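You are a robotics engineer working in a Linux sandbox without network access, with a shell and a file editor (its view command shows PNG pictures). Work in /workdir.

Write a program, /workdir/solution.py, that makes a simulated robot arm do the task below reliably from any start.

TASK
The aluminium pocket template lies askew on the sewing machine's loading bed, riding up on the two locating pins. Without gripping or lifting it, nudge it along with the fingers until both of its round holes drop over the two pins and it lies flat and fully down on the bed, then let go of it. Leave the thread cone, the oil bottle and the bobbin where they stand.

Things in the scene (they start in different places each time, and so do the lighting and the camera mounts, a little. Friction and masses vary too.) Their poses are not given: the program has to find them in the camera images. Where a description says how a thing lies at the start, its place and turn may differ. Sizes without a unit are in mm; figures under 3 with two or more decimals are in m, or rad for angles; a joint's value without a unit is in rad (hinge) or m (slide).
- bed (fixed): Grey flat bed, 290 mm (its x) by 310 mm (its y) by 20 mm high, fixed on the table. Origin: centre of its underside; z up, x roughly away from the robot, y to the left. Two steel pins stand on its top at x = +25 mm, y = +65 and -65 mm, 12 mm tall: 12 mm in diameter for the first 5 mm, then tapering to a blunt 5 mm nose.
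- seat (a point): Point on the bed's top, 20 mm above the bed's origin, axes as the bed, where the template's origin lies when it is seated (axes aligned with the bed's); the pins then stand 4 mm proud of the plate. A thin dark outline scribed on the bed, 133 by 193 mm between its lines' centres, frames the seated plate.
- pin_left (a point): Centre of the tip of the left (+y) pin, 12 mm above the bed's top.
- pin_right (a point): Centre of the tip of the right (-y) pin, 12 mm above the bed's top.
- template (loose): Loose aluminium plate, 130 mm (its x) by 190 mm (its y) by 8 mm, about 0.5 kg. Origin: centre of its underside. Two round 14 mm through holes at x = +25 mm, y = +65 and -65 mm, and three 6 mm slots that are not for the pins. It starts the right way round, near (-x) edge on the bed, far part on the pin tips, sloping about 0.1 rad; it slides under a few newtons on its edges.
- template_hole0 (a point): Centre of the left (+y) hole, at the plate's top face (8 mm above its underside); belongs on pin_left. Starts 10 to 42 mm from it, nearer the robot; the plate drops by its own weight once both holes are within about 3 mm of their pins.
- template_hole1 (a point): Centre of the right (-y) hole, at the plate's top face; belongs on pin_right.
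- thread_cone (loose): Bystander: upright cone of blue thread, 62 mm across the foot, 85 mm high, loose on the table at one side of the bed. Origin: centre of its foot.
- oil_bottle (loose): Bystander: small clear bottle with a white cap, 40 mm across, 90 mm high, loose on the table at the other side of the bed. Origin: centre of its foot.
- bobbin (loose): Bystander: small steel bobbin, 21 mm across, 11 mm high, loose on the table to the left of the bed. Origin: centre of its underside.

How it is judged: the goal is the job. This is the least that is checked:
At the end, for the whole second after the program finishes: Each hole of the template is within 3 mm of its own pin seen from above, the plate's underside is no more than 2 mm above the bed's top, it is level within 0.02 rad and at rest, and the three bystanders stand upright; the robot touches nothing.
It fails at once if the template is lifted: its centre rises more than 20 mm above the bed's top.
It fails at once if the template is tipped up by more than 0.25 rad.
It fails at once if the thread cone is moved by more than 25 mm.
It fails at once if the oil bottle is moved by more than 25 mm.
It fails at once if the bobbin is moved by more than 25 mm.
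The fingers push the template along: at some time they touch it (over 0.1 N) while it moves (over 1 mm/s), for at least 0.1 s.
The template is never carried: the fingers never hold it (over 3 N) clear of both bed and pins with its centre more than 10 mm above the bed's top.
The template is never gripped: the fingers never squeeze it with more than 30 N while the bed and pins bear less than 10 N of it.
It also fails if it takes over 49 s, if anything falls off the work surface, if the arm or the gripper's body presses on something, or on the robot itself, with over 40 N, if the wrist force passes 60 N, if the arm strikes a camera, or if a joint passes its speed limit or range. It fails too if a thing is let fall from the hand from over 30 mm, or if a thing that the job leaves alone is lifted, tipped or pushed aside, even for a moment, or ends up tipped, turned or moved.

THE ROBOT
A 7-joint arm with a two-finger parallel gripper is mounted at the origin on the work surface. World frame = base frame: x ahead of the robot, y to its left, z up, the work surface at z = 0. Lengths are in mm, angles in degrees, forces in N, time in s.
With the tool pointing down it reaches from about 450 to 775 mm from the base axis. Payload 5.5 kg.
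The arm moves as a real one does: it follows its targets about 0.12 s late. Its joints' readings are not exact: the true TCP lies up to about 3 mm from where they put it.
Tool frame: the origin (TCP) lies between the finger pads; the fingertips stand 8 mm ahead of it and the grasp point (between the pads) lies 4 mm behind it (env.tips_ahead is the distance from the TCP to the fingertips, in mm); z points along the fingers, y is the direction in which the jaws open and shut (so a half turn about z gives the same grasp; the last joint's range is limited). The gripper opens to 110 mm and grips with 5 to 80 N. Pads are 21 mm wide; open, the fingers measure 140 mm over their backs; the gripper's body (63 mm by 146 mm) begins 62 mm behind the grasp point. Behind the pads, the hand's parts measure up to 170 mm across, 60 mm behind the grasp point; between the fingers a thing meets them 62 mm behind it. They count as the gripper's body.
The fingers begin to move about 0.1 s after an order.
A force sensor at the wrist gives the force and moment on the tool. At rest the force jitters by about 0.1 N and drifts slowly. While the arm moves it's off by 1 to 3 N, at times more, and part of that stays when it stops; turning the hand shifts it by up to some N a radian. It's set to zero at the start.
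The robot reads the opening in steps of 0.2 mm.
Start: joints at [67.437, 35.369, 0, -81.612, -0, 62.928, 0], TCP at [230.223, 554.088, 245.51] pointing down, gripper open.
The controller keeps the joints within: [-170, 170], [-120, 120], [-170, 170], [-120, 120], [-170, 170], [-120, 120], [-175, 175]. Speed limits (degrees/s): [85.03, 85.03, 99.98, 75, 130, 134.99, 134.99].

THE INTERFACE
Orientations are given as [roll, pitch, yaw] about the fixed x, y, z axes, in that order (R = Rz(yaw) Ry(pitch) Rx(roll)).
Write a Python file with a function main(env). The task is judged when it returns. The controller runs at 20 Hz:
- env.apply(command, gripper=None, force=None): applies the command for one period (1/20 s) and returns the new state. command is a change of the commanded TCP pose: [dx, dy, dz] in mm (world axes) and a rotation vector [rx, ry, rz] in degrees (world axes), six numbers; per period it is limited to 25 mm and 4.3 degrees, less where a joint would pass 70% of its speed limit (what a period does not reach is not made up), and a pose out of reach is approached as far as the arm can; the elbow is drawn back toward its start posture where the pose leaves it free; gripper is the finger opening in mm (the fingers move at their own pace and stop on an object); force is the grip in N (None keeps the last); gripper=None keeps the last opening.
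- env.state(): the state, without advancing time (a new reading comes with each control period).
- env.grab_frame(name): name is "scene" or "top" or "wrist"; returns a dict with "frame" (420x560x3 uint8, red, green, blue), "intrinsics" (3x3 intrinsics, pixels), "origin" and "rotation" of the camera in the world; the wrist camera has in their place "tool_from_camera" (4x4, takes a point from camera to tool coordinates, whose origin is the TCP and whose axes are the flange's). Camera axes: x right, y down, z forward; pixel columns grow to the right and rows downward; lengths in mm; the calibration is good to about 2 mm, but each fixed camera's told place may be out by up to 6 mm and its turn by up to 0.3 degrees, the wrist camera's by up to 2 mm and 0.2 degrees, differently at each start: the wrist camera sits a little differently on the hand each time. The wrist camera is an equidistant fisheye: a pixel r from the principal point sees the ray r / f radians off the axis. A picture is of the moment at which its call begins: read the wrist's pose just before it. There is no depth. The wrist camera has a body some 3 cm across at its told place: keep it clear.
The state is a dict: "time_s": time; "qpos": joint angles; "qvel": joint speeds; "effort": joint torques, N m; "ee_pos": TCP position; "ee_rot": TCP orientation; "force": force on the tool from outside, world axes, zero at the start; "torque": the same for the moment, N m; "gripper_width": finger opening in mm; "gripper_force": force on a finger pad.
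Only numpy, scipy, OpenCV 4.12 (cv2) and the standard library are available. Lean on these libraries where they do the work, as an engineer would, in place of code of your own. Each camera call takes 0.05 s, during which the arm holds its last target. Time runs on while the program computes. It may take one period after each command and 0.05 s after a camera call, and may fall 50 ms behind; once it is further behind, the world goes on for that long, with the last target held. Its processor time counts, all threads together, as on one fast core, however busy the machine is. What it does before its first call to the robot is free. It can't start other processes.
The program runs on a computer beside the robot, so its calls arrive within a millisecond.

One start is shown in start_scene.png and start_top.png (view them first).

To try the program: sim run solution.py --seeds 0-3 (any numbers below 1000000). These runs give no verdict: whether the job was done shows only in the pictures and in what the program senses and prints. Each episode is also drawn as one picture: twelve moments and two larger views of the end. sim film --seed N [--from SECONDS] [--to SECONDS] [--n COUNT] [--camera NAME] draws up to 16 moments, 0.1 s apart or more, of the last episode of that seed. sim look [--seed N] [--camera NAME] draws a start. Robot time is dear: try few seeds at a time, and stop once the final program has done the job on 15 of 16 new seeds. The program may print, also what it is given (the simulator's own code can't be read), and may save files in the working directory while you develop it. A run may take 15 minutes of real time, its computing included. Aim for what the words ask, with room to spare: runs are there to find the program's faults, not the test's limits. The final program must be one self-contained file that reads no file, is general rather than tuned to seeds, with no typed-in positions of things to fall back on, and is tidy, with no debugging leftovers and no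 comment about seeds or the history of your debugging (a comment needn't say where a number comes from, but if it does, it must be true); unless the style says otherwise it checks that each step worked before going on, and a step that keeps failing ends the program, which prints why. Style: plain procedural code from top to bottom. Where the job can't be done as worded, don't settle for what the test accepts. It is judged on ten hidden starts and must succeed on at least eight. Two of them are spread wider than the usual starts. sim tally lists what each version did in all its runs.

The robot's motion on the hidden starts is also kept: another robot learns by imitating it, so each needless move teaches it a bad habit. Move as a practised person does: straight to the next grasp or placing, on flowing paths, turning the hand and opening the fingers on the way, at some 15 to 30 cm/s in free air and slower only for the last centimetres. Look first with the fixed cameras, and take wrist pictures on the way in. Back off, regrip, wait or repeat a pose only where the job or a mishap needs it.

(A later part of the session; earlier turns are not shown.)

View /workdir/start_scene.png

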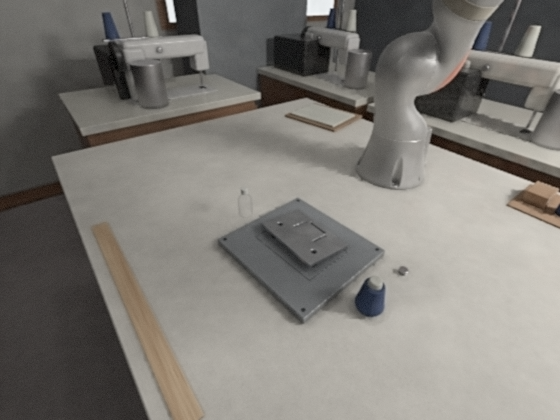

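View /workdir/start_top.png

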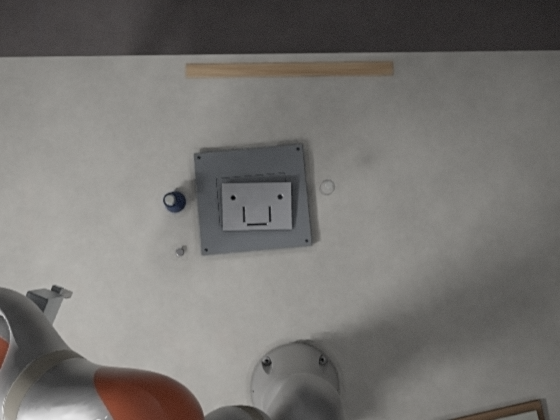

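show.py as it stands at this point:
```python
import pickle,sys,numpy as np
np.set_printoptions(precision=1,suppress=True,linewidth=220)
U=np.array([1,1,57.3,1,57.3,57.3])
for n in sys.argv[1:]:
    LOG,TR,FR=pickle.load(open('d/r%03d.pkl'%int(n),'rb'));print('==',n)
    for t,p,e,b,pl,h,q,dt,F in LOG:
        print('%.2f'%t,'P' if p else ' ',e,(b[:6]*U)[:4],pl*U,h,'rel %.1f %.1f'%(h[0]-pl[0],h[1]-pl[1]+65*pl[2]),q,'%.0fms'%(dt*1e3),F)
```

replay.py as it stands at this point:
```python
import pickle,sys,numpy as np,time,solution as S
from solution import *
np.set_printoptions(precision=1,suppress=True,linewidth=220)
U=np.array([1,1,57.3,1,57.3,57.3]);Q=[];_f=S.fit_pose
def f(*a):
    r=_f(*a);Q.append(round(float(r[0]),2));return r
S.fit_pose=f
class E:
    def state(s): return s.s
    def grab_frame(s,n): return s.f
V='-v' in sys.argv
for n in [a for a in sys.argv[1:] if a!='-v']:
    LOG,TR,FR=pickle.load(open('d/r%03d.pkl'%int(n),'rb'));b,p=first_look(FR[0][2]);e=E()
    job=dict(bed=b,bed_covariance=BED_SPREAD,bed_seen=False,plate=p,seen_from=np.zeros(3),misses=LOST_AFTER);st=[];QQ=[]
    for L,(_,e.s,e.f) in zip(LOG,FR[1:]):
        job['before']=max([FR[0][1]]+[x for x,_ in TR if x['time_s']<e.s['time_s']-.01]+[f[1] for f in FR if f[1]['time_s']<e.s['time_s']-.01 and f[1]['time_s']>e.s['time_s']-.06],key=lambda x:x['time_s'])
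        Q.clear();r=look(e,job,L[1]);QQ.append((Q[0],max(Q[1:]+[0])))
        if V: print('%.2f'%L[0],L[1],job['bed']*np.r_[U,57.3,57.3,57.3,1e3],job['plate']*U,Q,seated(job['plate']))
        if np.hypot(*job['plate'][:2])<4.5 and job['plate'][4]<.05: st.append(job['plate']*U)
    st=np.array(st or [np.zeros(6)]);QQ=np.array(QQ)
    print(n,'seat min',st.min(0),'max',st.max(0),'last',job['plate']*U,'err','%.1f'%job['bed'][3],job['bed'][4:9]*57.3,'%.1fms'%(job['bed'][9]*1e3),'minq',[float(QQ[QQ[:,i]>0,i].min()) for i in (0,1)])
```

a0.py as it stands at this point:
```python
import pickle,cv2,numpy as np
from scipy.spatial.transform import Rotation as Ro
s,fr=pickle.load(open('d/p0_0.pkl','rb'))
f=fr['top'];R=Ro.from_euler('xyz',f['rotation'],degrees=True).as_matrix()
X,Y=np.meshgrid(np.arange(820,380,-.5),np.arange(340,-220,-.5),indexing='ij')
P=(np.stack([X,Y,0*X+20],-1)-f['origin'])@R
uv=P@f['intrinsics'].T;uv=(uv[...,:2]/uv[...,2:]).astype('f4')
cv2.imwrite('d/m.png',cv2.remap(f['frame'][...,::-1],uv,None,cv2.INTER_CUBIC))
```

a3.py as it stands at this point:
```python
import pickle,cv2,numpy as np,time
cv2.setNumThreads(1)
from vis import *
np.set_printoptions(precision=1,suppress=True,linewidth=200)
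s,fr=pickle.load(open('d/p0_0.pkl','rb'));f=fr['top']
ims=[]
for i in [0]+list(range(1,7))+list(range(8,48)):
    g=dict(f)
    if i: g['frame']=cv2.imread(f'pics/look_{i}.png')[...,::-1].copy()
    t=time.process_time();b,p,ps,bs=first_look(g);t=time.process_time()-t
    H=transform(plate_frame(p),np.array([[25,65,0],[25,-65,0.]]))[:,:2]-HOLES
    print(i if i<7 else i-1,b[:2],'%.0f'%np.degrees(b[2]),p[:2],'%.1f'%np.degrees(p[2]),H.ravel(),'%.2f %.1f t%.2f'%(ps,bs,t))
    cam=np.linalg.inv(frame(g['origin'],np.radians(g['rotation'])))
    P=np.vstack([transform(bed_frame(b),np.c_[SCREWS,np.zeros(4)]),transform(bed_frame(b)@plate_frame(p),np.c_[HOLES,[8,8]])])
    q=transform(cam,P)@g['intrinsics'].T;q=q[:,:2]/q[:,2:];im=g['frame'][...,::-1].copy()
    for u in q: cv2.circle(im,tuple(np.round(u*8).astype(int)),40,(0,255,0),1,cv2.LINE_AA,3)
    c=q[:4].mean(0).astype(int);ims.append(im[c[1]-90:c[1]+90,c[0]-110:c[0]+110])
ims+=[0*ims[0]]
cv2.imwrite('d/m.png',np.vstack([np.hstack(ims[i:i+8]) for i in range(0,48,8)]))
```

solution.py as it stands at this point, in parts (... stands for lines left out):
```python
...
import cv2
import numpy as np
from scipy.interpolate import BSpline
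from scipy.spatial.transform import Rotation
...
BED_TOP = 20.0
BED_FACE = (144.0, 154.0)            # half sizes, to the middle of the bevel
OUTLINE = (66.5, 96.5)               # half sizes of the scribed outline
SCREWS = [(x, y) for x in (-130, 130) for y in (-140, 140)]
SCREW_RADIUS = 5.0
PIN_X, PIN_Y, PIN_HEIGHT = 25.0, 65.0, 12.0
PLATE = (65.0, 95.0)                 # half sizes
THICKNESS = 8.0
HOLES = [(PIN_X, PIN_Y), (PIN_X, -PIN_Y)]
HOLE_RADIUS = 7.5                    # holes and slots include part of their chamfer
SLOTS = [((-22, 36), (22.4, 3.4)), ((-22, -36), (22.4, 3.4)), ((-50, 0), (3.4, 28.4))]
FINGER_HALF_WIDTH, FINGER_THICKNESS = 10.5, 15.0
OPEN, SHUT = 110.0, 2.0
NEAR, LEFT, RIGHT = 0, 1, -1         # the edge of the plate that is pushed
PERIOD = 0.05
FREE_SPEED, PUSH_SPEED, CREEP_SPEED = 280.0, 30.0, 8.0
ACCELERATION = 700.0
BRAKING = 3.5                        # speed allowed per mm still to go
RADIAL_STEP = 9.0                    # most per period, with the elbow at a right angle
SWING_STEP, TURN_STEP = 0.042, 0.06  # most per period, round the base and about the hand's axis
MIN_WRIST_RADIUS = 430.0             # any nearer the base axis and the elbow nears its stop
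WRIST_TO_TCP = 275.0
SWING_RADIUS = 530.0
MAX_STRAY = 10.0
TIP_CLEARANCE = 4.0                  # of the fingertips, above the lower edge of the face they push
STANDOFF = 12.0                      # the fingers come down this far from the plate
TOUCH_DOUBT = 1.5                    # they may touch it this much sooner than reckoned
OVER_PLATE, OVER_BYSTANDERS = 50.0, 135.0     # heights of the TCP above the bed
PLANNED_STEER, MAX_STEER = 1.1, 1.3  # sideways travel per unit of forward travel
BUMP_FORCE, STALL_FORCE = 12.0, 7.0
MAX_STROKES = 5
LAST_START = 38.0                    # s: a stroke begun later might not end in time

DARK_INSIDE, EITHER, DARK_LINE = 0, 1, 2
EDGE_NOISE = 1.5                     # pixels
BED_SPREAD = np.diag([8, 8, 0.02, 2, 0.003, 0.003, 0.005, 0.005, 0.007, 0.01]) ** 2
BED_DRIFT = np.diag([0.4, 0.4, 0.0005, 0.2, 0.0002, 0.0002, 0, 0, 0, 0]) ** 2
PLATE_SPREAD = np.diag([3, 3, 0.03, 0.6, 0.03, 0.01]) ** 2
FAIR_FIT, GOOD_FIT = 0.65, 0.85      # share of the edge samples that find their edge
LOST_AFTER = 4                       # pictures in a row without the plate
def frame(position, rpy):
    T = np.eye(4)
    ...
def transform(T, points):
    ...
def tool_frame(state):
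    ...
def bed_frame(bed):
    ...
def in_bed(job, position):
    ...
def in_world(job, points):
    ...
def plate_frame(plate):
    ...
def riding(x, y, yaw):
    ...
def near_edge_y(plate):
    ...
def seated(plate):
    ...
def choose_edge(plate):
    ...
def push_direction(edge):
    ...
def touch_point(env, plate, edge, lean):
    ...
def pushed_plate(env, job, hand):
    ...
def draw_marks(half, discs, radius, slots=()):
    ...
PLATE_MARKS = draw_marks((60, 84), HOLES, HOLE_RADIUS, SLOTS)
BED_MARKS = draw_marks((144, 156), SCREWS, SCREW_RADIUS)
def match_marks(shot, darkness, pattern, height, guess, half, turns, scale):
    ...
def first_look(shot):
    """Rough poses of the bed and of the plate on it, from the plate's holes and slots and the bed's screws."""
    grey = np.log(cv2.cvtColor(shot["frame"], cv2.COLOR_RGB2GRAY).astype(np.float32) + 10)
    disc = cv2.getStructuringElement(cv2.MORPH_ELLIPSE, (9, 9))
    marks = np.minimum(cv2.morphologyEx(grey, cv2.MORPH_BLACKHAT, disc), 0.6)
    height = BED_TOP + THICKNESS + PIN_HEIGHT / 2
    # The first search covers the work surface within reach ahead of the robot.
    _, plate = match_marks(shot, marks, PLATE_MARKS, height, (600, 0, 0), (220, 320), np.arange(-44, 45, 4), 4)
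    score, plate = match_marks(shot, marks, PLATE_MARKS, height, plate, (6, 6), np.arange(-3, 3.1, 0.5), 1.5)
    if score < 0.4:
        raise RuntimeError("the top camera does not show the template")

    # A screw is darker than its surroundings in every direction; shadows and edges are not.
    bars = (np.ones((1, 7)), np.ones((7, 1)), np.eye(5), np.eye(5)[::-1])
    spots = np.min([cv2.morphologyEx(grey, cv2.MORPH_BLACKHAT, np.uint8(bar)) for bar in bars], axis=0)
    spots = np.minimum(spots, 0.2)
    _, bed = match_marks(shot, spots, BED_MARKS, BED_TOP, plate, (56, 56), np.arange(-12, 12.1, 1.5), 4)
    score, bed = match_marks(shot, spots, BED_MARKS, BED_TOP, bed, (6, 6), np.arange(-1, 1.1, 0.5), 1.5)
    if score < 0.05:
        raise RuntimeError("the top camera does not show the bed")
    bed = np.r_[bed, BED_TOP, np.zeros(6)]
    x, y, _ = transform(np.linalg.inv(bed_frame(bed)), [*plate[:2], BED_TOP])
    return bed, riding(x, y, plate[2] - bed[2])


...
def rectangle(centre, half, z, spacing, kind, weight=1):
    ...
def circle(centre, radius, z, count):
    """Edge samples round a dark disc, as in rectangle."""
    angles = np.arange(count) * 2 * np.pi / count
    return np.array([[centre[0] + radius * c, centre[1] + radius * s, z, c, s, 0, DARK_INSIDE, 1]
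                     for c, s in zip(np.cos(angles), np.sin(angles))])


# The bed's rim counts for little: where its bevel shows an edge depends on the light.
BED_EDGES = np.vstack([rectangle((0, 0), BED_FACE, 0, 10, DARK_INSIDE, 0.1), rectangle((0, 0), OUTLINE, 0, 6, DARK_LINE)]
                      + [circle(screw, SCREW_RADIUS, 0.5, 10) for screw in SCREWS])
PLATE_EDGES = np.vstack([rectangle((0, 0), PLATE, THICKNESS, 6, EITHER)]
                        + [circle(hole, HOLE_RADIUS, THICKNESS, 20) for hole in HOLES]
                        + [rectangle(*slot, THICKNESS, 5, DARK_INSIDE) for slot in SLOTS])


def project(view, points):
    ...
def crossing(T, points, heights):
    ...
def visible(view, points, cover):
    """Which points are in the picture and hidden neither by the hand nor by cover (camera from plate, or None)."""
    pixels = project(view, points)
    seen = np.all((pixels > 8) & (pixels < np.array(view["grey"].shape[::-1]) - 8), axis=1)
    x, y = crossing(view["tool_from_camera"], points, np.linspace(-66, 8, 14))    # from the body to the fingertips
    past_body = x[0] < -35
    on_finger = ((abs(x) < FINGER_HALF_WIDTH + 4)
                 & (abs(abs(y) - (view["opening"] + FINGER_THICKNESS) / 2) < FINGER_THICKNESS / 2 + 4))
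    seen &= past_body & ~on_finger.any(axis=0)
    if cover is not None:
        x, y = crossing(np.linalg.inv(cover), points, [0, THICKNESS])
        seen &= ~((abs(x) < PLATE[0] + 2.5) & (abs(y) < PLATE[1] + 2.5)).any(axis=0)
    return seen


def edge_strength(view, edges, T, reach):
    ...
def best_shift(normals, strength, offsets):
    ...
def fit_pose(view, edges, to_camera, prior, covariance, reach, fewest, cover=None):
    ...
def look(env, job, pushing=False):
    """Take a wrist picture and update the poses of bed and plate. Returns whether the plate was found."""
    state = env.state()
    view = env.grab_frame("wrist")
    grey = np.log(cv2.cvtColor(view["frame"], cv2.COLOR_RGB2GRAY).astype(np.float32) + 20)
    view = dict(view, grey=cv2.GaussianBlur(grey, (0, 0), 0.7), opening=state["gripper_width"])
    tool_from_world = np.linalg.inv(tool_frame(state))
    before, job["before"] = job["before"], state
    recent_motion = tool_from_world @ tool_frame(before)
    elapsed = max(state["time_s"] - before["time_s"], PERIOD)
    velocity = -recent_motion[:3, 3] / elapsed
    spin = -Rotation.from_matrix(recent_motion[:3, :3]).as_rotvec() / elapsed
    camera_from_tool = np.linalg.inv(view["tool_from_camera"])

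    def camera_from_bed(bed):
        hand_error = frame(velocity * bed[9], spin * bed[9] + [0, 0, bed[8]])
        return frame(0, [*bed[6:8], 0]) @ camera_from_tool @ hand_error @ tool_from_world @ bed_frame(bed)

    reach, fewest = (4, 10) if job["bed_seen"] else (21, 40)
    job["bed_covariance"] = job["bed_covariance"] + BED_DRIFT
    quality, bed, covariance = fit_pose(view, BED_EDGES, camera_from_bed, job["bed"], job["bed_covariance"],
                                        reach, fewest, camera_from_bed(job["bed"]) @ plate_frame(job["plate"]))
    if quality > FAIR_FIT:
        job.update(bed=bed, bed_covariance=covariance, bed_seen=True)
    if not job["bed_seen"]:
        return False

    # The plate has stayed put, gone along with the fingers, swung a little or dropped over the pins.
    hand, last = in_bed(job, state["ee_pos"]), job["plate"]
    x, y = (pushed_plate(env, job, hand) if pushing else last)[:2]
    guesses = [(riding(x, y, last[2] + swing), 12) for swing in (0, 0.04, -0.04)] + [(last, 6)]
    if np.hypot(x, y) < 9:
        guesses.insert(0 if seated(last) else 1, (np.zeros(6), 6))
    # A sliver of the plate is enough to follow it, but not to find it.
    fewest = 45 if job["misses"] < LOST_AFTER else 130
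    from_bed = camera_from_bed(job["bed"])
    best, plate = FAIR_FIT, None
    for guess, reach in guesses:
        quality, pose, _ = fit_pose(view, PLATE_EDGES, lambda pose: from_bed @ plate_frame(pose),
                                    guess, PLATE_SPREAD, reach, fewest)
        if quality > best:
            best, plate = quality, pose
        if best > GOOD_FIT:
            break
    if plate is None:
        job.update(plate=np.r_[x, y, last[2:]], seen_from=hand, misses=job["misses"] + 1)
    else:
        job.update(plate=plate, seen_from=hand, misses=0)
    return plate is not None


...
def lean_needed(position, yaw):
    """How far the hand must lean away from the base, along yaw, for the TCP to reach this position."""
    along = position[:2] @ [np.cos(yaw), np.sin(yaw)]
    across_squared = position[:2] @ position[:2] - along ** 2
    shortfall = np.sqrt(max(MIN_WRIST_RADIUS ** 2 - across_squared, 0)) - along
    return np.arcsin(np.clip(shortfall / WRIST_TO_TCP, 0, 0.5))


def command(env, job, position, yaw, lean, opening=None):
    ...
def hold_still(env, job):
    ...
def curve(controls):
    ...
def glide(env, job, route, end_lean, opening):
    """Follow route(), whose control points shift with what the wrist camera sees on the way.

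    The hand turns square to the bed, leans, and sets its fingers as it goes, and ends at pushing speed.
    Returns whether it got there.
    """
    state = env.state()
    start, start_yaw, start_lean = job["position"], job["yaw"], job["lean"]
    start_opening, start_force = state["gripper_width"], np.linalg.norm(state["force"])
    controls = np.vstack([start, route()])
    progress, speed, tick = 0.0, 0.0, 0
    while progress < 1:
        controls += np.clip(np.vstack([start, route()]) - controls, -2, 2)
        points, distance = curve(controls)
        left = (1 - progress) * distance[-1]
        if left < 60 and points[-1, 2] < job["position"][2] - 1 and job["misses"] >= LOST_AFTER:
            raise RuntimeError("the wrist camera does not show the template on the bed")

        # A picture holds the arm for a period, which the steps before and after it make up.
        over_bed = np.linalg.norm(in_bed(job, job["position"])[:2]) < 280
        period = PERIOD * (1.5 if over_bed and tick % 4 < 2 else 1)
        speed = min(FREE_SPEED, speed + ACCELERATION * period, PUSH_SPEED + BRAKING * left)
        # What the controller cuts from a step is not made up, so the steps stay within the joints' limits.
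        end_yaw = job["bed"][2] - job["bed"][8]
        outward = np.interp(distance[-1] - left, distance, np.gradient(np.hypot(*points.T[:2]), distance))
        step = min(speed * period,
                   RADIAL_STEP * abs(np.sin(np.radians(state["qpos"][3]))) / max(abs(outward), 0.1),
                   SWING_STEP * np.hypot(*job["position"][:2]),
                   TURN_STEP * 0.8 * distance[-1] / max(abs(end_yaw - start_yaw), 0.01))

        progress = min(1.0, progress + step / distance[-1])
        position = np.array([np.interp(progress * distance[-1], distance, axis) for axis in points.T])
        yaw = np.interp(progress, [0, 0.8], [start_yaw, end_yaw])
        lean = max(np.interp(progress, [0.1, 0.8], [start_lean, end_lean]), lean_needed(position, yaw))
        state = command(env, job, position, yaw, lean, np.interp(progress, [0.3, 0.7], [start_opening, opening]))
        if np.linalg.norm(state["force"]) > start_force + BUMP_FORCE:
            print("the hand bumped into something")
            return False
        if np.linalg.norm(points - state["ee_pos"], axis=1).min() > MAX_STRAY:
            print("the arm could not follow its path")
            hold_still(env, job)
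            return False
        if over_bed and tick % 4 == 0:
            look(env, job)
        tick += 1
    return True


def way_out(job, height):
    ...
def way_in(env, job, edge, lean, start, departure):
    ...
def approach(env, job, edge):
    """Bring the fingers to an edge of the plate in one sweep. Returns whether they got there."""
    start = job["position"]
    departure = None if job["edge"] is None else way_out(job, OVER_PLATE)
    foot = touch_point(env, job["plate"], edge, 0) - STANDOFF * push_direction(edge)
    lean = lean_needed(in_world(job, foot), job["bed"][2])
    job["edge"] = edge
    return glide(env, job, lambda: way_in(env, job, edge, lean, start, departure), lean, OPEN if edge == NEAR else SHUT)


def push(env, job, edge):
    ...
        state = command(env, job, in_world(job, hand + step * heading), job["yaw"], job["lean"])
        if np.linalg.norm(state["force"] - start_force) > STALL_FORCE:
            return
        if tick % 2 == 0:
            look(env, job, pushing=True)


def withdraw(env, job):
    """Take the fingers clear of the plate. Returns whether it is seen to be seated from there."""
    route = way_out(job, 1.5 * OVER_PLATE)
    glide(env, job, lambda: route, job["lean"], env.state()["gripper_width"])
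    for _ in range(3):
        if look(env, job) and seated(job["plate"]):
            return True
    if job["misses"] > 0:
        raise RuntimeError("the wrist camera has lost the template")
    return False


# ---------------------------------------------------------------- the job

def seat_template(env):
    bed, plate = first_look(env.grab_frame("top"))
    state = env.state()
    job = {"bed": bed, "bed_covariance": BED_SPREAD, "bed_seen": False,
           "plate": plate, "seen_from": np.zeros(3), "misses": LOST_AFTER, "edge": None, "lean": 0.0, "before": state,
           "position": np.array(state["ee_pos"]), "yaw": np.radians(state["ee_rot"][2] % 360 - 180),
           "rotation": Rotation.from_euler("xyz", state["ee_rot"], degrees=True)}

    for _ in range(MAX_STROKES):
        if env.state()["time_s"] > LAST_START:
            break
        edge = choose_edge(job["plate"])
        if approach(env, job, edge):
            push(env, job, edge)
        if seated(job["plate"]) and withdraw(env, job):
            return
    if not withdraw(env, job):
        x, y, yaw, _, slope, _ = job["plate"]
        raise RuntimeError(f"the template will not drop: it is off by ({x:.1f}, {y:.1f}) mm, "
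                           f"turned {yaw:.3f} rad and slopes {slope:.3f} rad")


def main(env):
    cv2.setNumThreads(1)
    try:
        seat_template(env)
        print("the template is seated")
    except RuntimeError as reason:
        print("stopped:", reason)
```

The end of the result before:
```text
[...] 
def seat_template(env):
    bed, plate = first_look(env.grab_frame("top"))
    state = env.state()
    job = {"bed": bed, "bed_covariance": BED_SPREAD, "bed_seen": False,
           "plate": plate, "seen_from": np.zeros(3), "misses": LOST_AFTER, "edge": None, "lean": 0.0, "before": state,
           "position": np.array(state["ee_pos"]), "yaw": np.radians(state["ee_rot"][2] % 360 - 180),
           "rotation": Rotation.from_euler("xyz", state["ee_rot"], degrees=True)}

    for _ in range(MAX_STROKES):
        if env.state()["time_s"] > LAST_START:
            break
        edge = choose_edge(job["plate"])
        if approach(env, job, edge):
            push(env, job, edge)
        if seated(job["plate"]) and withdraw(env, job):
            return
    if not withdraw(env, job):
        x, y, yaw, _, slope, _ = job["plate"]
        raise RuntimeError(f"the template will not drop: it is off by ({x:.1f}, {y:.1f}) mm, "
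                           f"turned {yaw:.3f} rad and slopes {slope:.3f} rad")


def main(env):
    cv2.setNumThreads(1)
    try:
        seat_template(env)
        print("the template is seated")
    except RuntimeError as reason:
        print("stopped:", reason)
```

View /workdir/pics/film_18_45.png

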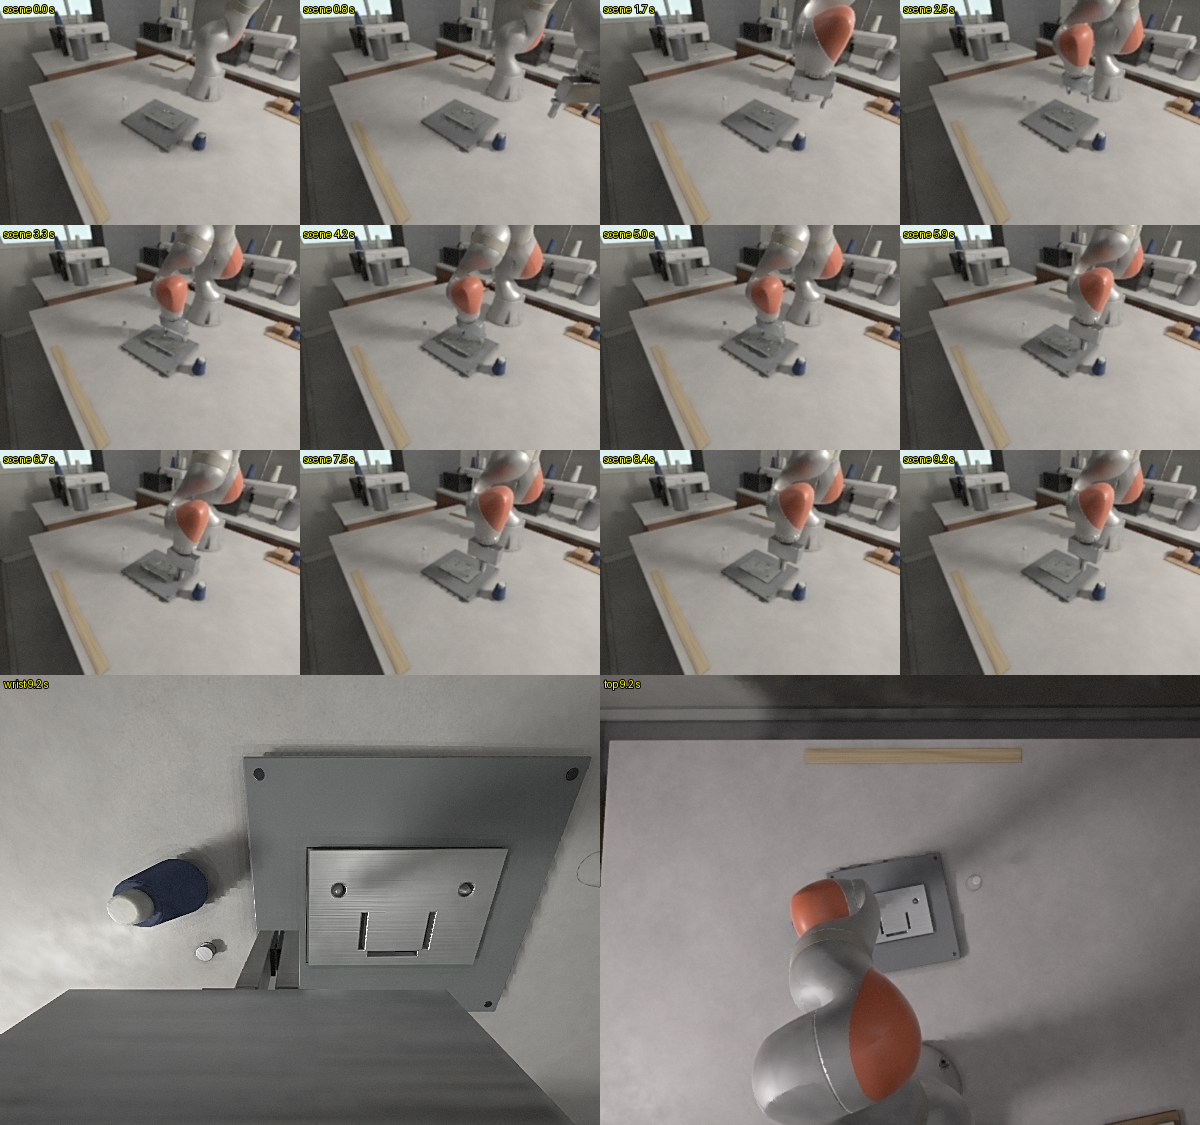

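```bash
cd /workdir; python3 - <<'E'
s=open('solution.py').read()
def R(a,b):
    global s
    assert s.count(a)==1,a
    s=s.replace(a,b)
R("x[0] < -35","x[0] < -26")
R('''    if np.hypot(x, y) < 9:
        guesses.insert(0 if seated(last) else 1, (np.zeros(6), 6))
''','''    may_have_dropped = np.hypot(x, y) < 9
    if may_have_dropped:
        guesses.insert(0, (np.zeros(6), 6))
''')
R("    for guess, reach in guesses:","    for tried, (guess, reach) in enumerate(guesses, 1):")
R("        if best > GOOD_FIT:","        if best > GOOD_FIT and tried >= (2 if may_have_dropped else 1):")
R('''        if seated(job["plate"]) and withdraw(env, job):''','''        if job["plate"][4] < DROPPED_SLOPE and withdraw(env, job):''')
R("MAX_STROKES = 5\n","DROPPED_SLOPE = 0.07                 # with less slope than this the plate has left the pin tips\nMAX_STROKES = 5\n")
R("WRIST_TO_TCP, 0, 0.5)","WRIST_TO_TCP, 0, 0.6)");R("(220, 320)","(252, 320)")
R("SWING_RADIUS = 530.0\n","SWING_RADIUS = 530.0                 # least distance of the approach's middle control point from the base axis\n")
R("MAX_STRAY = 10.0\n","MAX_STRAY = 10.0                     # of the TCP from its path\n")
R('''        if left < 60 and points[-1, 2] < job["position"][2] - 1 and job["misses"] >= LOST_AFTER:
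''','''        landing = left < 60 and points[-1, 2] < job["position"][2] - 1
        if landing and job["misses"] >= LOST_AFTER:
''')
R('''rectangle((0, 0), BED_FACE, 0, 10, DARK_INSIDE, 0.1), rectangle((0, 0), OUTLINE''','''rectangle((0, 0), BED_FACE, 0, 10, DARK_INSIDE, 0.1),
                       rectangle((0, 0), OUTLINE''')
R('''    job = {"bed": bed, "bed_covariance": BED_SPREAD, "bed_seen": False,
           "plate": plate, "seen_from": np.zeros(3), "misses": LOST_AFTER, "edge": None, "lean": 0.0, "before": state,
           "position": np.array(state["ee_pos"]), "yaw": np.radians(state["ee_rot"][2] % 360 - 180),
           "rotation": Rotation.from_euler("xyz", state["ee_rot"], degrees=True)}
''','''    job = {
        # What is known of the bed and the plate, and where the hand was at the last picture.
        "bed": bed, "bed_covariance": BED_SPREAD, "bed_seen": False,
        "plate": plate, "misses": LOST_AFTER, "seen_from": np.zeros(3),
        # The pose last commanded, the edge last approached, and the arm's state a period ago.
        "position": np.array(state["ee_pos"]), "rotation": Rotation.from_euler("xyz", state["ee_rot"], degrees=True),
        "yaw": np.radians(state["ee_rot"][2] % 360 - 180), "lean": 0.0, "edge": None, "before": state,
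    }
''')
R('''def seat_template(env):
''','''def seat_template(env):
    """Push the plate until it is seen to be seated, and return its pose."""
''')
R('''withdraw(env, job):
            return
''','''withdraw(env, job):
            return job["plate"]
''')
R('''slopes {slope:.3f} rad")
''','''slopes {slope:.3f} rad")
    return job["plate"]
''')
R('''        seat_template(env)
        print("the template is seated")''','''        x, y, _, _, slope, _ = seat_template(env)
        print(f"the template is seated: seen at ({x:.1f}, {y:.1f}) mm, sloping {slope:.3f} rad")''')
R('''    return glide(env, job, lambda: way_in(env, job, edge, lean, start, departure), lean, OPEN if edge == NEAR else SHUT)''','''    opening = OPEN if edge == NEAR else SHUT
    return glide(env, job, lambda: way_in(env, job, edge, lean, start, departure), lean, opening)''')
open('solution.py','w').write(s)
s=open('replay.py').read()
s=s.replace("Q.clear();r=look","job['edge']=L[2];job['lean']=-np.radians(e.s['ee_rot'][1]);Q.clear();r=look").replace("class E:","class E:\n    tips_ahead=8.")
open('replay.py','w').write(s)
E
python3 replay.py 1 2 3 5 6 7 8 10 11 12 13 14 16; python3 replay.py -v 16 | tail -20 | head -9| cut -c60-180
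cat > a5.py <<'E'
import pickle,cv2,numpy as np,solution as S
s,fr=pickle.load(open('d/p0_0.pkl','rb'));sc=[];m=S.match_marks
def mm(*a):
    r=m(*a);sc.append(r[0]);return r
S.match_marks=mm;o=[]
for i in list(range(1,7))+list(range(8,48)):
    g=dict(fr['top'],frame=cv2.imread(f'pics/look_{i}.png')[...,::-1].copy());b,p=S.first_look(g);o.append([*sc[-4:],p[0],p[1],p[2]*57.3,S.choose_edge(p)])
o=np.array(o);print(o.min(0).round(2),o.max(0).round(2),(o[:,-1]!=0).sum())
E
python3 a5.py
```

```text
1 seat min [ 1.5  0.3  0.  -0.4 -0.  -0.1] max [ 1.8  0.4  0.1  0.3  0.8 -0. ] last [ 1.8  0.3  0.1 -0.4  0.8 -0.1] err 20.0 [-0.1 -0.   0.2 -0.   0.3] -0.4ms minq [0.74, 0.9]
2 seat min [ 1.3  0.1 -0.1 -0.2  0.2 -0.1] max [1.4 0.6 0.  0.  0.2 0. ] last [ 1.3  0.6  0.   0.   0.2 -0.1] err 20.3 [-0.1 -0.1  0.2  0.1  0.5] 0.1ms minq [0.67, 0.97]
3 seat min [ 0.8  0.3  0.  -0.   0.  -0.1] max [1.3 0.8 0.2 0.9 0.9 0.2] last [ 1.3  0.7  0.1  0.2  0.4 -0.1] err 20.5 [-0.1 -0.   0.1 -0.2  0.5] 8.1ms minq [0.5, 0.8]
5 seat min [ 1.6  0.9 -0.  -0.3  0.3 -0. ] max [1.7 1.  0.1 0.1 0.8 0. ] last [1.6 1.  0.1 0.1 0.4 0. ] err 20.6 [-0.1 -0.   0.3 -0.1  0.3] 3.2ms minq [0.35, 0.89]
6 seat min [ 1.6  0.9 -0.   0.1  0.2 -0.1] max [ 1.7  1.1  0.   0.3  0.3 -0. ] last [ 1.7  1.1  0.   0.2  0.3 -0.1] err 20.3 [-0.1  0.   0.2 -0.1  0.2] -0.3ms minq [0.72, 0.97]
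7 seat min [ 1.  -0.1 -0.2 -0.1  0.   0. ] max [ 1.7  0.3 -0.   0.2  0.3  0.1] last [ 1.6  0.3 -0.  -0.   0.3  0. ] err 20.2 [-0.   0.1  0.1 -0.1  0.4] 0.1ms minq [0.85, 0.9]
8 seat min [ 1.5  0.3 -0.  -0.1  0.2 -0.1] max [1.7 0.5 0.  0.2 0.4 0.1] last [ 1.5  0.5  0.  -0.1  0.4 -0.1] err 19.8 [-0.1  0.   0.1 -0.1  0.3] 0.4ms minq [0.93, 0.83]
10 seat min [ 1.3  0.9 -0.1 -0.3 -0.1 -0.1] max [ 1.4  1.2 -0.  -0.1  0.1  0.2] last [ 1.3  1.2 -0.  -0.1  0.1 -0.1] err 20.6 [-0.  -0.1  0.2 -0.   0.4] -0.0ms minq [0.59, 0.89]
11 seat min [ 0.8  0.7 -0.   0.1  0.1 -0.1] max [1.4 0.8 0.1 1.1 0.9 0.1] last [ 1.4  0.7  0.1  0.2  0.4 -0.1] err 20.7 [-0.1 -0.   0.  -0.2  0.5] 3.8ms minq [0.53, 0.89]
12 seat min [ 0.9 -1.5 -0.2 -0.   0.2  0. ] max [ 1.4 -0.6 -0.1  0.4  1.   0.2] last [ 1.4 -0.6 -0.2  0.   0.4  0. ] err 20.0 [-0.1 -0.1  0.1 -0.   0.5] 7.2ms minq [0.5, 0.85]
13 seat min [ 1.4  0.  -0.  -0.   0.3 -0.1] max [ 1.5  0.4 -0.   0.1  0.5  0.1] last [ 1.5  0.4 -0.   0.1  0.5 -0.1] err 19.7 [-0.  -0.   0.3 -0.1  0.3] -0.4ms minq [0.54, 0.96]
14 seat min [ 0.  -0.6  0.4 -0.3 -0.2 -0. ] max [ 0.2  0.2  0.5 -0.1  0.   0.1] last [ 0.  -0.6  0.4 -0.3 -0.  -0. ] err 19.4 [-0.1 -0.1  0.2 -0.   0.3] -0.3ms minq [0.7, 0.86]
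16 seat min [-0.2 -0.2 -0.9 -0.1 -0.3 -0. ] max [0.5 1.7 0.8 0.5 1.8 0.3] last [ 0.4  1.5 -0.7  0.   0.2  0. ] err 20.7 [-0.1 -0.1  0.3  0.1  0.4] 6.4ms minq [0.44, 0.8]
   0.4   5.2] [ 0.8 -7.4 -0.2  0.1  8.4  0.2] [0.0, 0.84, 0.92] False
   0.4   5.2] [ 1.2 -7.3 -0.4  0.2  8.1  0.2] [0.0, 0.86, 0.96] False
   0.4   5.2] [-0.1 -5.6 -0.2 -0.2  7.5  0. ] [0.98, 0.97, 1.0] False
  0.4   5.2] [-0.3 -5.3 -0.3 -0.1  7.2  0.1] [0.97, 0.64, 1.0] False
  0.4   5.2] [-0.3 -5.5 -0.2 -0.1  7.3  0.1] [0.89, 0.6, 1.0] False
  0.4   5.2] [ 0.1 -0.2  0.8  0.3  1.8  0.2] [0.74, 0.96, 0.91] False
  0.4   5.2] [-0.2  1.7 -0.8  0.  -0.2  0.1] [0.0, 1.0, 0.96] True
   0.4   5.2] [-0.1  1.5 -0.8 -0.  -0.3  0.1] [0.98, 1.0, 0.96] True
   0.4   5.5] [ 0.   1.7 -0.9  0.  -0.2  0.2] [0.96, 1.0, 0.98] True
[  0.56   0.6    0.2    0.22 -30.09 -20.71  -4.     0.  ] [  0.8    0.8    0.47   0.49 -17.59  22.59   4.5    1.  ] 1
```

```bash
cd /workdir; sed -i 's/if score < 0.05:/if score < 0.1:/' solution.py; sim run solution.py --seeds 1000-1007
```

```text
seed 1000: ran (6.8 s)
  peaks (forces smoothed over 0.04 s; joint_speed as a share of its limit): {'wrist_N': 5.05, 'joint_speed': 0.42}
  printed:
    the template is seated: seen at (1.1, 0.2) mm, sloping 0.007 rad
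seed 1001: ran (7.05 s)
  peaks (forces smoothed over 0.04 s; joint_speed as a share of its limit): {'wrist_N': 4.58, 'joint_speed': 0.39}
  printed:
    the template is seated: seen at (1.6, 0.3) mm, sloping 0.008 rad
seed 1002: ran (4.55 s)
  peaks (forces smoothed over 0.04 s; joint_speed as a share of its limit): {'wrist_N': 4.54, 'joint_speed': 0.4}
  printed:
    stopped: the wrist camera does not show the template on the bed
seed 1003: ran (6.45 s)
  peaks (forces smoothed over 0.04 s; joint_speed as a share of its limit): {'wrist_N': 5.23, 'joint_speed': 0.44}
  printed:
    the template is seated: seen at (1.5, 0.8) mm, sloping 0.008 rad
seed 1004: ran (7.0 s)
  peaks (forces smoothed over 0.04 s; joint_speed as a share of its limit): {'wrist_N': 4.63, 'joint_speed': 0.4}
  printed:
    the template is seated: seen at (1.8, 0.9) mm, sloping 0.008 rad
seed 1005: ran (8.45 s)
  peaks (forces smoothed over 0.04 s; joint_speed as a share of its limit): {'wrist_N': 5.68, 'joint_speed': 0.44}
  printed:
    the template is seated: seen at (1.5, 0.6) mm, sloping 0.007 rad
seed 1006: ran (6.15 s)
  peaks (forces smoothed over 0.04 s; joint_speed as a share of its limit): {'wrist_N': 5.03, 'joint_speed': 0.4}
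  printed:
    the template is seated: seen at (1.5, 0.1) mm, sloping 0.002 rad
seed 1007: ran (5.55 s)
  peaks (forces smoothed over 0.04 s; joint_speed as a share of its limit): {'wrist_N': 5.1, 'joint_speed': 0.38}
  printed:
    the template is seated: seen at (1.3, 0.7) mm, sloping 0.004 rad
seed 1000 drawn, picture: /workdir/pics/film_28_1000.png
seed 1001 drawn, picture: /workdir/pics/film_28_1001.png
seed 1002 drawn, picture: /workdir/pics/film_28_1002.png
seed 1003 drawn, picture: /workdir/pics/film_28_1003.png
seed 1004 drawn, picture: /workdir/pics/film_28_1004.png
seed 1005 drawn, picture: /workdir/pics/film_28_1005.png
seed 1006 drawn, picture: /workdir/pics/film_28_1006.png
seed 1007 drawn, picture: /workdir/pics/film_28_1007.png
8 run
```

```bash
cd /workdir; (cat solution.py; cat harness.txt) > dev.py; sim run dev.py --seeds 1002; sim run dev.py --seeds 1005; python3 show.py 17 18 | cut -c1-180; python3 - <<'E'
import pickle,cv2,numpy as np
L,TR,FR=pickle.load(open('d/r017.pkl','rb'))
im=[f[2]['frame'][...,::-1] for f in FR];im=(im[:1]+im[-8:]+[0*im[0]]*9)[:9]
cv2.imwrite('d/m.png',np.vstack([np.hstack(im[i:i+3]) for i in (0,3,6)]))
E
```

View /workdir/d/m.png

```text
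seed 1002: ran (4.8 s)
  peaks (forces smoothed over 0.04 s; joint_speed as a share of its limit): {'wrist_N': 4.56, 'joint_speed': 0.38}
  printed:
    top [ 441.5 -143.    -3.5] [-25.8   3.9  -3.5]
    stopped: the wrist camera does not show the template on the bed
    d/r017.pkl end [-25.79   3.93  -3.5    0.     5.92   0.  ]
    drift [-0.11  0.    0.41] z 20.0 tau 0 maxcpu 18
seed 1002 drawn, picture: /workdir/pics/film_29_1002.png
1 run
seed 1005: ran (8.7 s)
  peaks (forces smoothed over 0.04 s; joint_speed as a share of its limit): {'wrist_N': 5.68, 'joint_speed': 0.44}
  printed:
    top [599.   -9.5   5. ] [-19.5  23.3   0. ]
    push 1 2.9-4.0 [-19.   21.2   0.3] -> [-20.4   1.3  -0.3  -0.2   6.5   0. ]
    push 0 5.4-6.4 [-20.7   0.2  -1.2] -> [ 1.4  0.  -0.1  0.   0.4  0.1]
    the template is seated: seen at (1.4, 0.5) mm, sloping 0.008 rad
    d/r018.pkl end [ 1.44  0.54 -0.01  0.09  0.46 -0.12]
    drift [ 0.01  0.01 -0.01] z 20.9 tau 8 maxcpu 44
seed 1005 drawn, picture: /workdir/pics/film_30_1005.png
1 run
== 17
2.10   0 [ 441.5 -143.    -3.5   20. ] [-25.8   3.9  -3.5   0.    5.9   0. ] [-82.7 247.6 158.3] rel -56.9 239.7 [0.49] 13ms [-2.3  0.6  1. ]
2.35   0 [ 441.5 -143.    -3.5   20. ] [-25.8   3.9  -3.5   0.    5.9   0. ] [-91.2 188.3 152.3] rel -65.4 180.4 [0.55] 18ms [-1.3 -0.9  1.1]
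2.60   0 [ 441.5 -143.    -3.5   20. ] [-25.8   3.9  -3.5   0.    5.9   0. ] [-99.4 131.1 146.6] rel -73.6 123.2 [0.0] 5ms [-1.2 -0.5 -0.8]
2.85   0 [ 441.5 -143.    -3.5   20. ] [-25.8   3.9  -3.5   0.    5.9   0. ] [-107.3   75.   139.2] rel -81.5 67.1 [0.0] 5ms [-2.6 -1.2  1.4]
3.10   0 [ 441.5 -143.    -3.5   20. ] [-25.8   3.9  -3.5   0.    5.9   0. ] [-113.9   27.7  112.9] rel -88.1 19.7 [0.0] 5ms [-1.3 -4.3  2.1]
== 18
1.90   1 [607.2  -5.6   4.1  19.9] [-19.4  21.8   0.   -0.2   6.   -0.2] [-85.  224.8 151.7] rel -65.6 203.0 [0.82, 0.87] 17ms [ 0.2  2.3 -0.6]
2.15   1 [607.6  -4.1   4.4  20.3] [-19.2  21.9   0.2  -0.1   6.8  -0.1] [-42.2 169.  135.6] rel -23.0 147.2 [0.94, 0.97] 19ms [1.5 0.2 5.4]
2.40   1 [607.4  -3.8   4.4  20.4] [-19.6  21.2  -0.1  -0.2   6.4   0.1] [-19.7 145.3  80.7] rel -0.1 124.1 [0.74, 0.85, 0.85, 0.84, 0.85] 38ms [2.4 0.6 1. ]
2.65   1 [607.3  -3.9   4.4  20.5] [-19.   21.2   0.3   0.1   6.6  -0. ] [-19.4 144.3  33.9] rel -0.5 123.4 [0.98, 0.91] 11ms [-0.1  1.9 -0.8]
2.90 P 1 [607.3  -4.    4.4  20.5] [-19.4  21.2   0.    0.1   6.5  -0. ] [-19.1 137.7  20.1] rel 0.3 116.6 [0.98, 0.99] 18ms [ 0.7  0.4 -0.2]
3.05 P 1 [607.3  -4.    4.4  20.5] [-18.8  20.9   0.6  -0.1   6.4  -0. ] [-19.  133.1  19.6] rel -0.3 112.9 [0.98, 0.96] 18ms [ 1.   1.2 -0.2]
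3.20 P 1 [607.4  -4.    4.4  20.6] [-20.   17.4  -0.2  -0.1   6.4  -0.1] [-19.1 128.7  19.5] rel 1.0 111.1 [0.98, 0.95] 12ms [0.6 2.4 0.2]
3.35 P 1 [607.4  -4.    4.4  20.6] [-20.4  12.8  -0.3  -0.2   6.3  -0.1] [-19.1 124.2  19.5] rel 1.3 111.1 [0.95, 0.9] 13ms [ 0.3  1.8 -0.2]
3.50 P 1 [607.4  -4.    4.4  20.6] [-20.2   8.2  -0.2  -0.2   6.2   0. ] [-19.  119.7  19.4] rel 1.2 111.3 [0.99, 0.96] 17ms [ 0.8  1.7 -0.2]
3.65 P 1 [607.4  -4.    4.4  20.6] [-21.    4.5  -0.7  -0.1   6.4  -0.1] [-19.  116.   19.4] rel 2.0 110.7 [0.99, 0.91] 17ms [ 1.   1.6 -0.2]
3.80 P 1 [607.4  -4.    4.4  20.6] [-21.1   2.4  -0.7  -0.2   6.3  -0.1] [-19.  114.   19.4] rel 2.0 110.8 [0.99, 0.91] 18ms [0.2 1.9 0.1]
3.95 P 1 [607.3  -3.9   4.4  20.7] [-20.4   1.3  -0.3  -0.2   6.5   0. ] [-19.  112.7  19.4] rel 1.4 111.0 [0.99, 0.94] 14ms [0.6 1.6 0.4]
4.10   0 [607.3  -3.9   4.4  20.7] [-20.    0.8  -0.3  -0.    7.1   0. ] [-19.  111.7  19.4] rel 1.0 110.6 [0.99, 0.94] 15ms [ 1.1  0.5 -0.7]
4.35   0 [607.2  -4.    4.4  20.7] [-21.4   0.1  -1.1   0.    6.5   0. ] [-20.2 116.4  34.8] rel 1.2 115.1 [0.99, 0.94] 18ms [3.7 5.5 0.3]
4.60   0 [607.2  -4.    4.4  20.7] [-20.7   1.1  -1.    0.2   6.8   0.2] [-46.4  83.3  48.8] rel -25.8 81.0 [0.26, 0.68, 0.69, 0.71, 0.71] 44ms [0.5 0.9 0.4]
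4.85   0 [607.5  -4.1   4.5  20.7] [-21.    0.9  -1.3   0.3   7.3   0.1] [-80.7  41.4  49.3] rel -59.8 39.0 [0.74, 0.82, 0.8, 0.82, 0.82] 20ms [0.9 2.6 1.9]
5.10   0 [607.7  -4.1   4.6  20.7] [-20.6   0.5  -1.2   0.1   7.    0.1] [-109.1    6.9   35.7] rel -88.5 5.0 [0.97, 0.99] 17ms [-0.1 -1.5  1.5]
5.35   0 [607.7  -4.2   4.6  20.8] [-20.7   0.2  -1.2   0.3   6.7   0.1] [-107.4    4.    14.3] rel -86.6 2.4 [1.0, 1.0] 14ms [-0.6  0.1 -1.3]
5.45 P 0 [607.7  -4.2   4.6  20.9] [-20.8   0.2  -1.2   0.2   6.7   0. ] [-103.4    3.9   12.2] rel -82.6 2.3 [1.0, 0.99] 17ms [ 1.   0.9 -0.1]
5.60 P 0 [607.7  -4.3   4.6  20.9] [-20.8   0.3  -1.2   0.1   6.7   0.1] [-99.4   3.6  11.8] rel -78.6 2.0 [1.0, 0.98] 13ms [-0.4  0.5  0.4]
5.75 P 0 [607.8  -4.3   4.6  20.9] [-17.9   1.1  -0.1   0.2   6.8   0.1] [-95.1   3.1  11.8] rel -77.2 1.9 [1.0, 0.94] 17ms [-1.2  0.5  0.9]
5.90 P 0 [607.8  -4.3   4.6  20.9] [-13.4   0.6  -0.1   0.2   7.    0. ] [-90.6   2.6  11.8] rel -77.2 2.0 [0.0, 0.93] 15ms [-1.8  0.3  1.1]
6.05 P 0 [607.8  -4.3   4.6  20.9] [-9.   0.2 -0.   0.2  7.4  0. ] [-86.1   2.2  11.8] rel -77.1 2.0 [0.0, 0.3, 0.93] 11ms [-1.6  0.5  1. ]
6.20 P 0 [607.8  -4.3   4.6  20.9] [-5.1 -0.  -0.   0.2  7.3  0. ] [-82.3   2.   11.8] rel -77.2 2.0 [0.0, 0.38, 0.94] 26ms [-0.3  0.7  0.6]
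6.35 P 0 [607.8  -4.3   4.6  20.9] [ 1.4  0.  -0.1  0.   0.4  0.1] [-79.9   2.   11.8] rel -81.3 1.9 [0.0, 0.95, 0.95] 18ms [ 1.   0.6 -0.3]
6.45   0 [607.8  -4.3   4.6  20.9] [ 1.4  0.1 -0.1 -0.2  0.8  0.1] [-79.    2.   11.9] rel -80.4 1.8 [0.0, 0.93, 0.96] 16ms [ 2.   0.6 -1.4]
6.70   0 [607.6  -4.6   4.6  20.9] [ 1.7  0.4 -0.1  0.3  0.7  0.1] [-83.6   2.4  29.5] rel -85.3 1.8 [0.96, 0.97, 0.94] 25ms [ 0.2  0.  -2.3]
6.95   0 [607.7  -4.6   4.6  20.9] [ 1.6  0.4 -0.   0.2  0.5  0. ] [-85.2   2.3  61.8] rel -86.8 1.8 [0.9, 0.98, 0.97] 14ms [ 1.1  0.4 -0.1]
7.10   0 [607.7  -4.7   4.6  20.9] [ 1.4  0.5 -0.   0.1  0.5 -0.1] [-85.4   2.4  71.4] rel -86.9 1.8 [0.9, 0.99, 0.99] 23ms [0.4 0.8 0.8]
```

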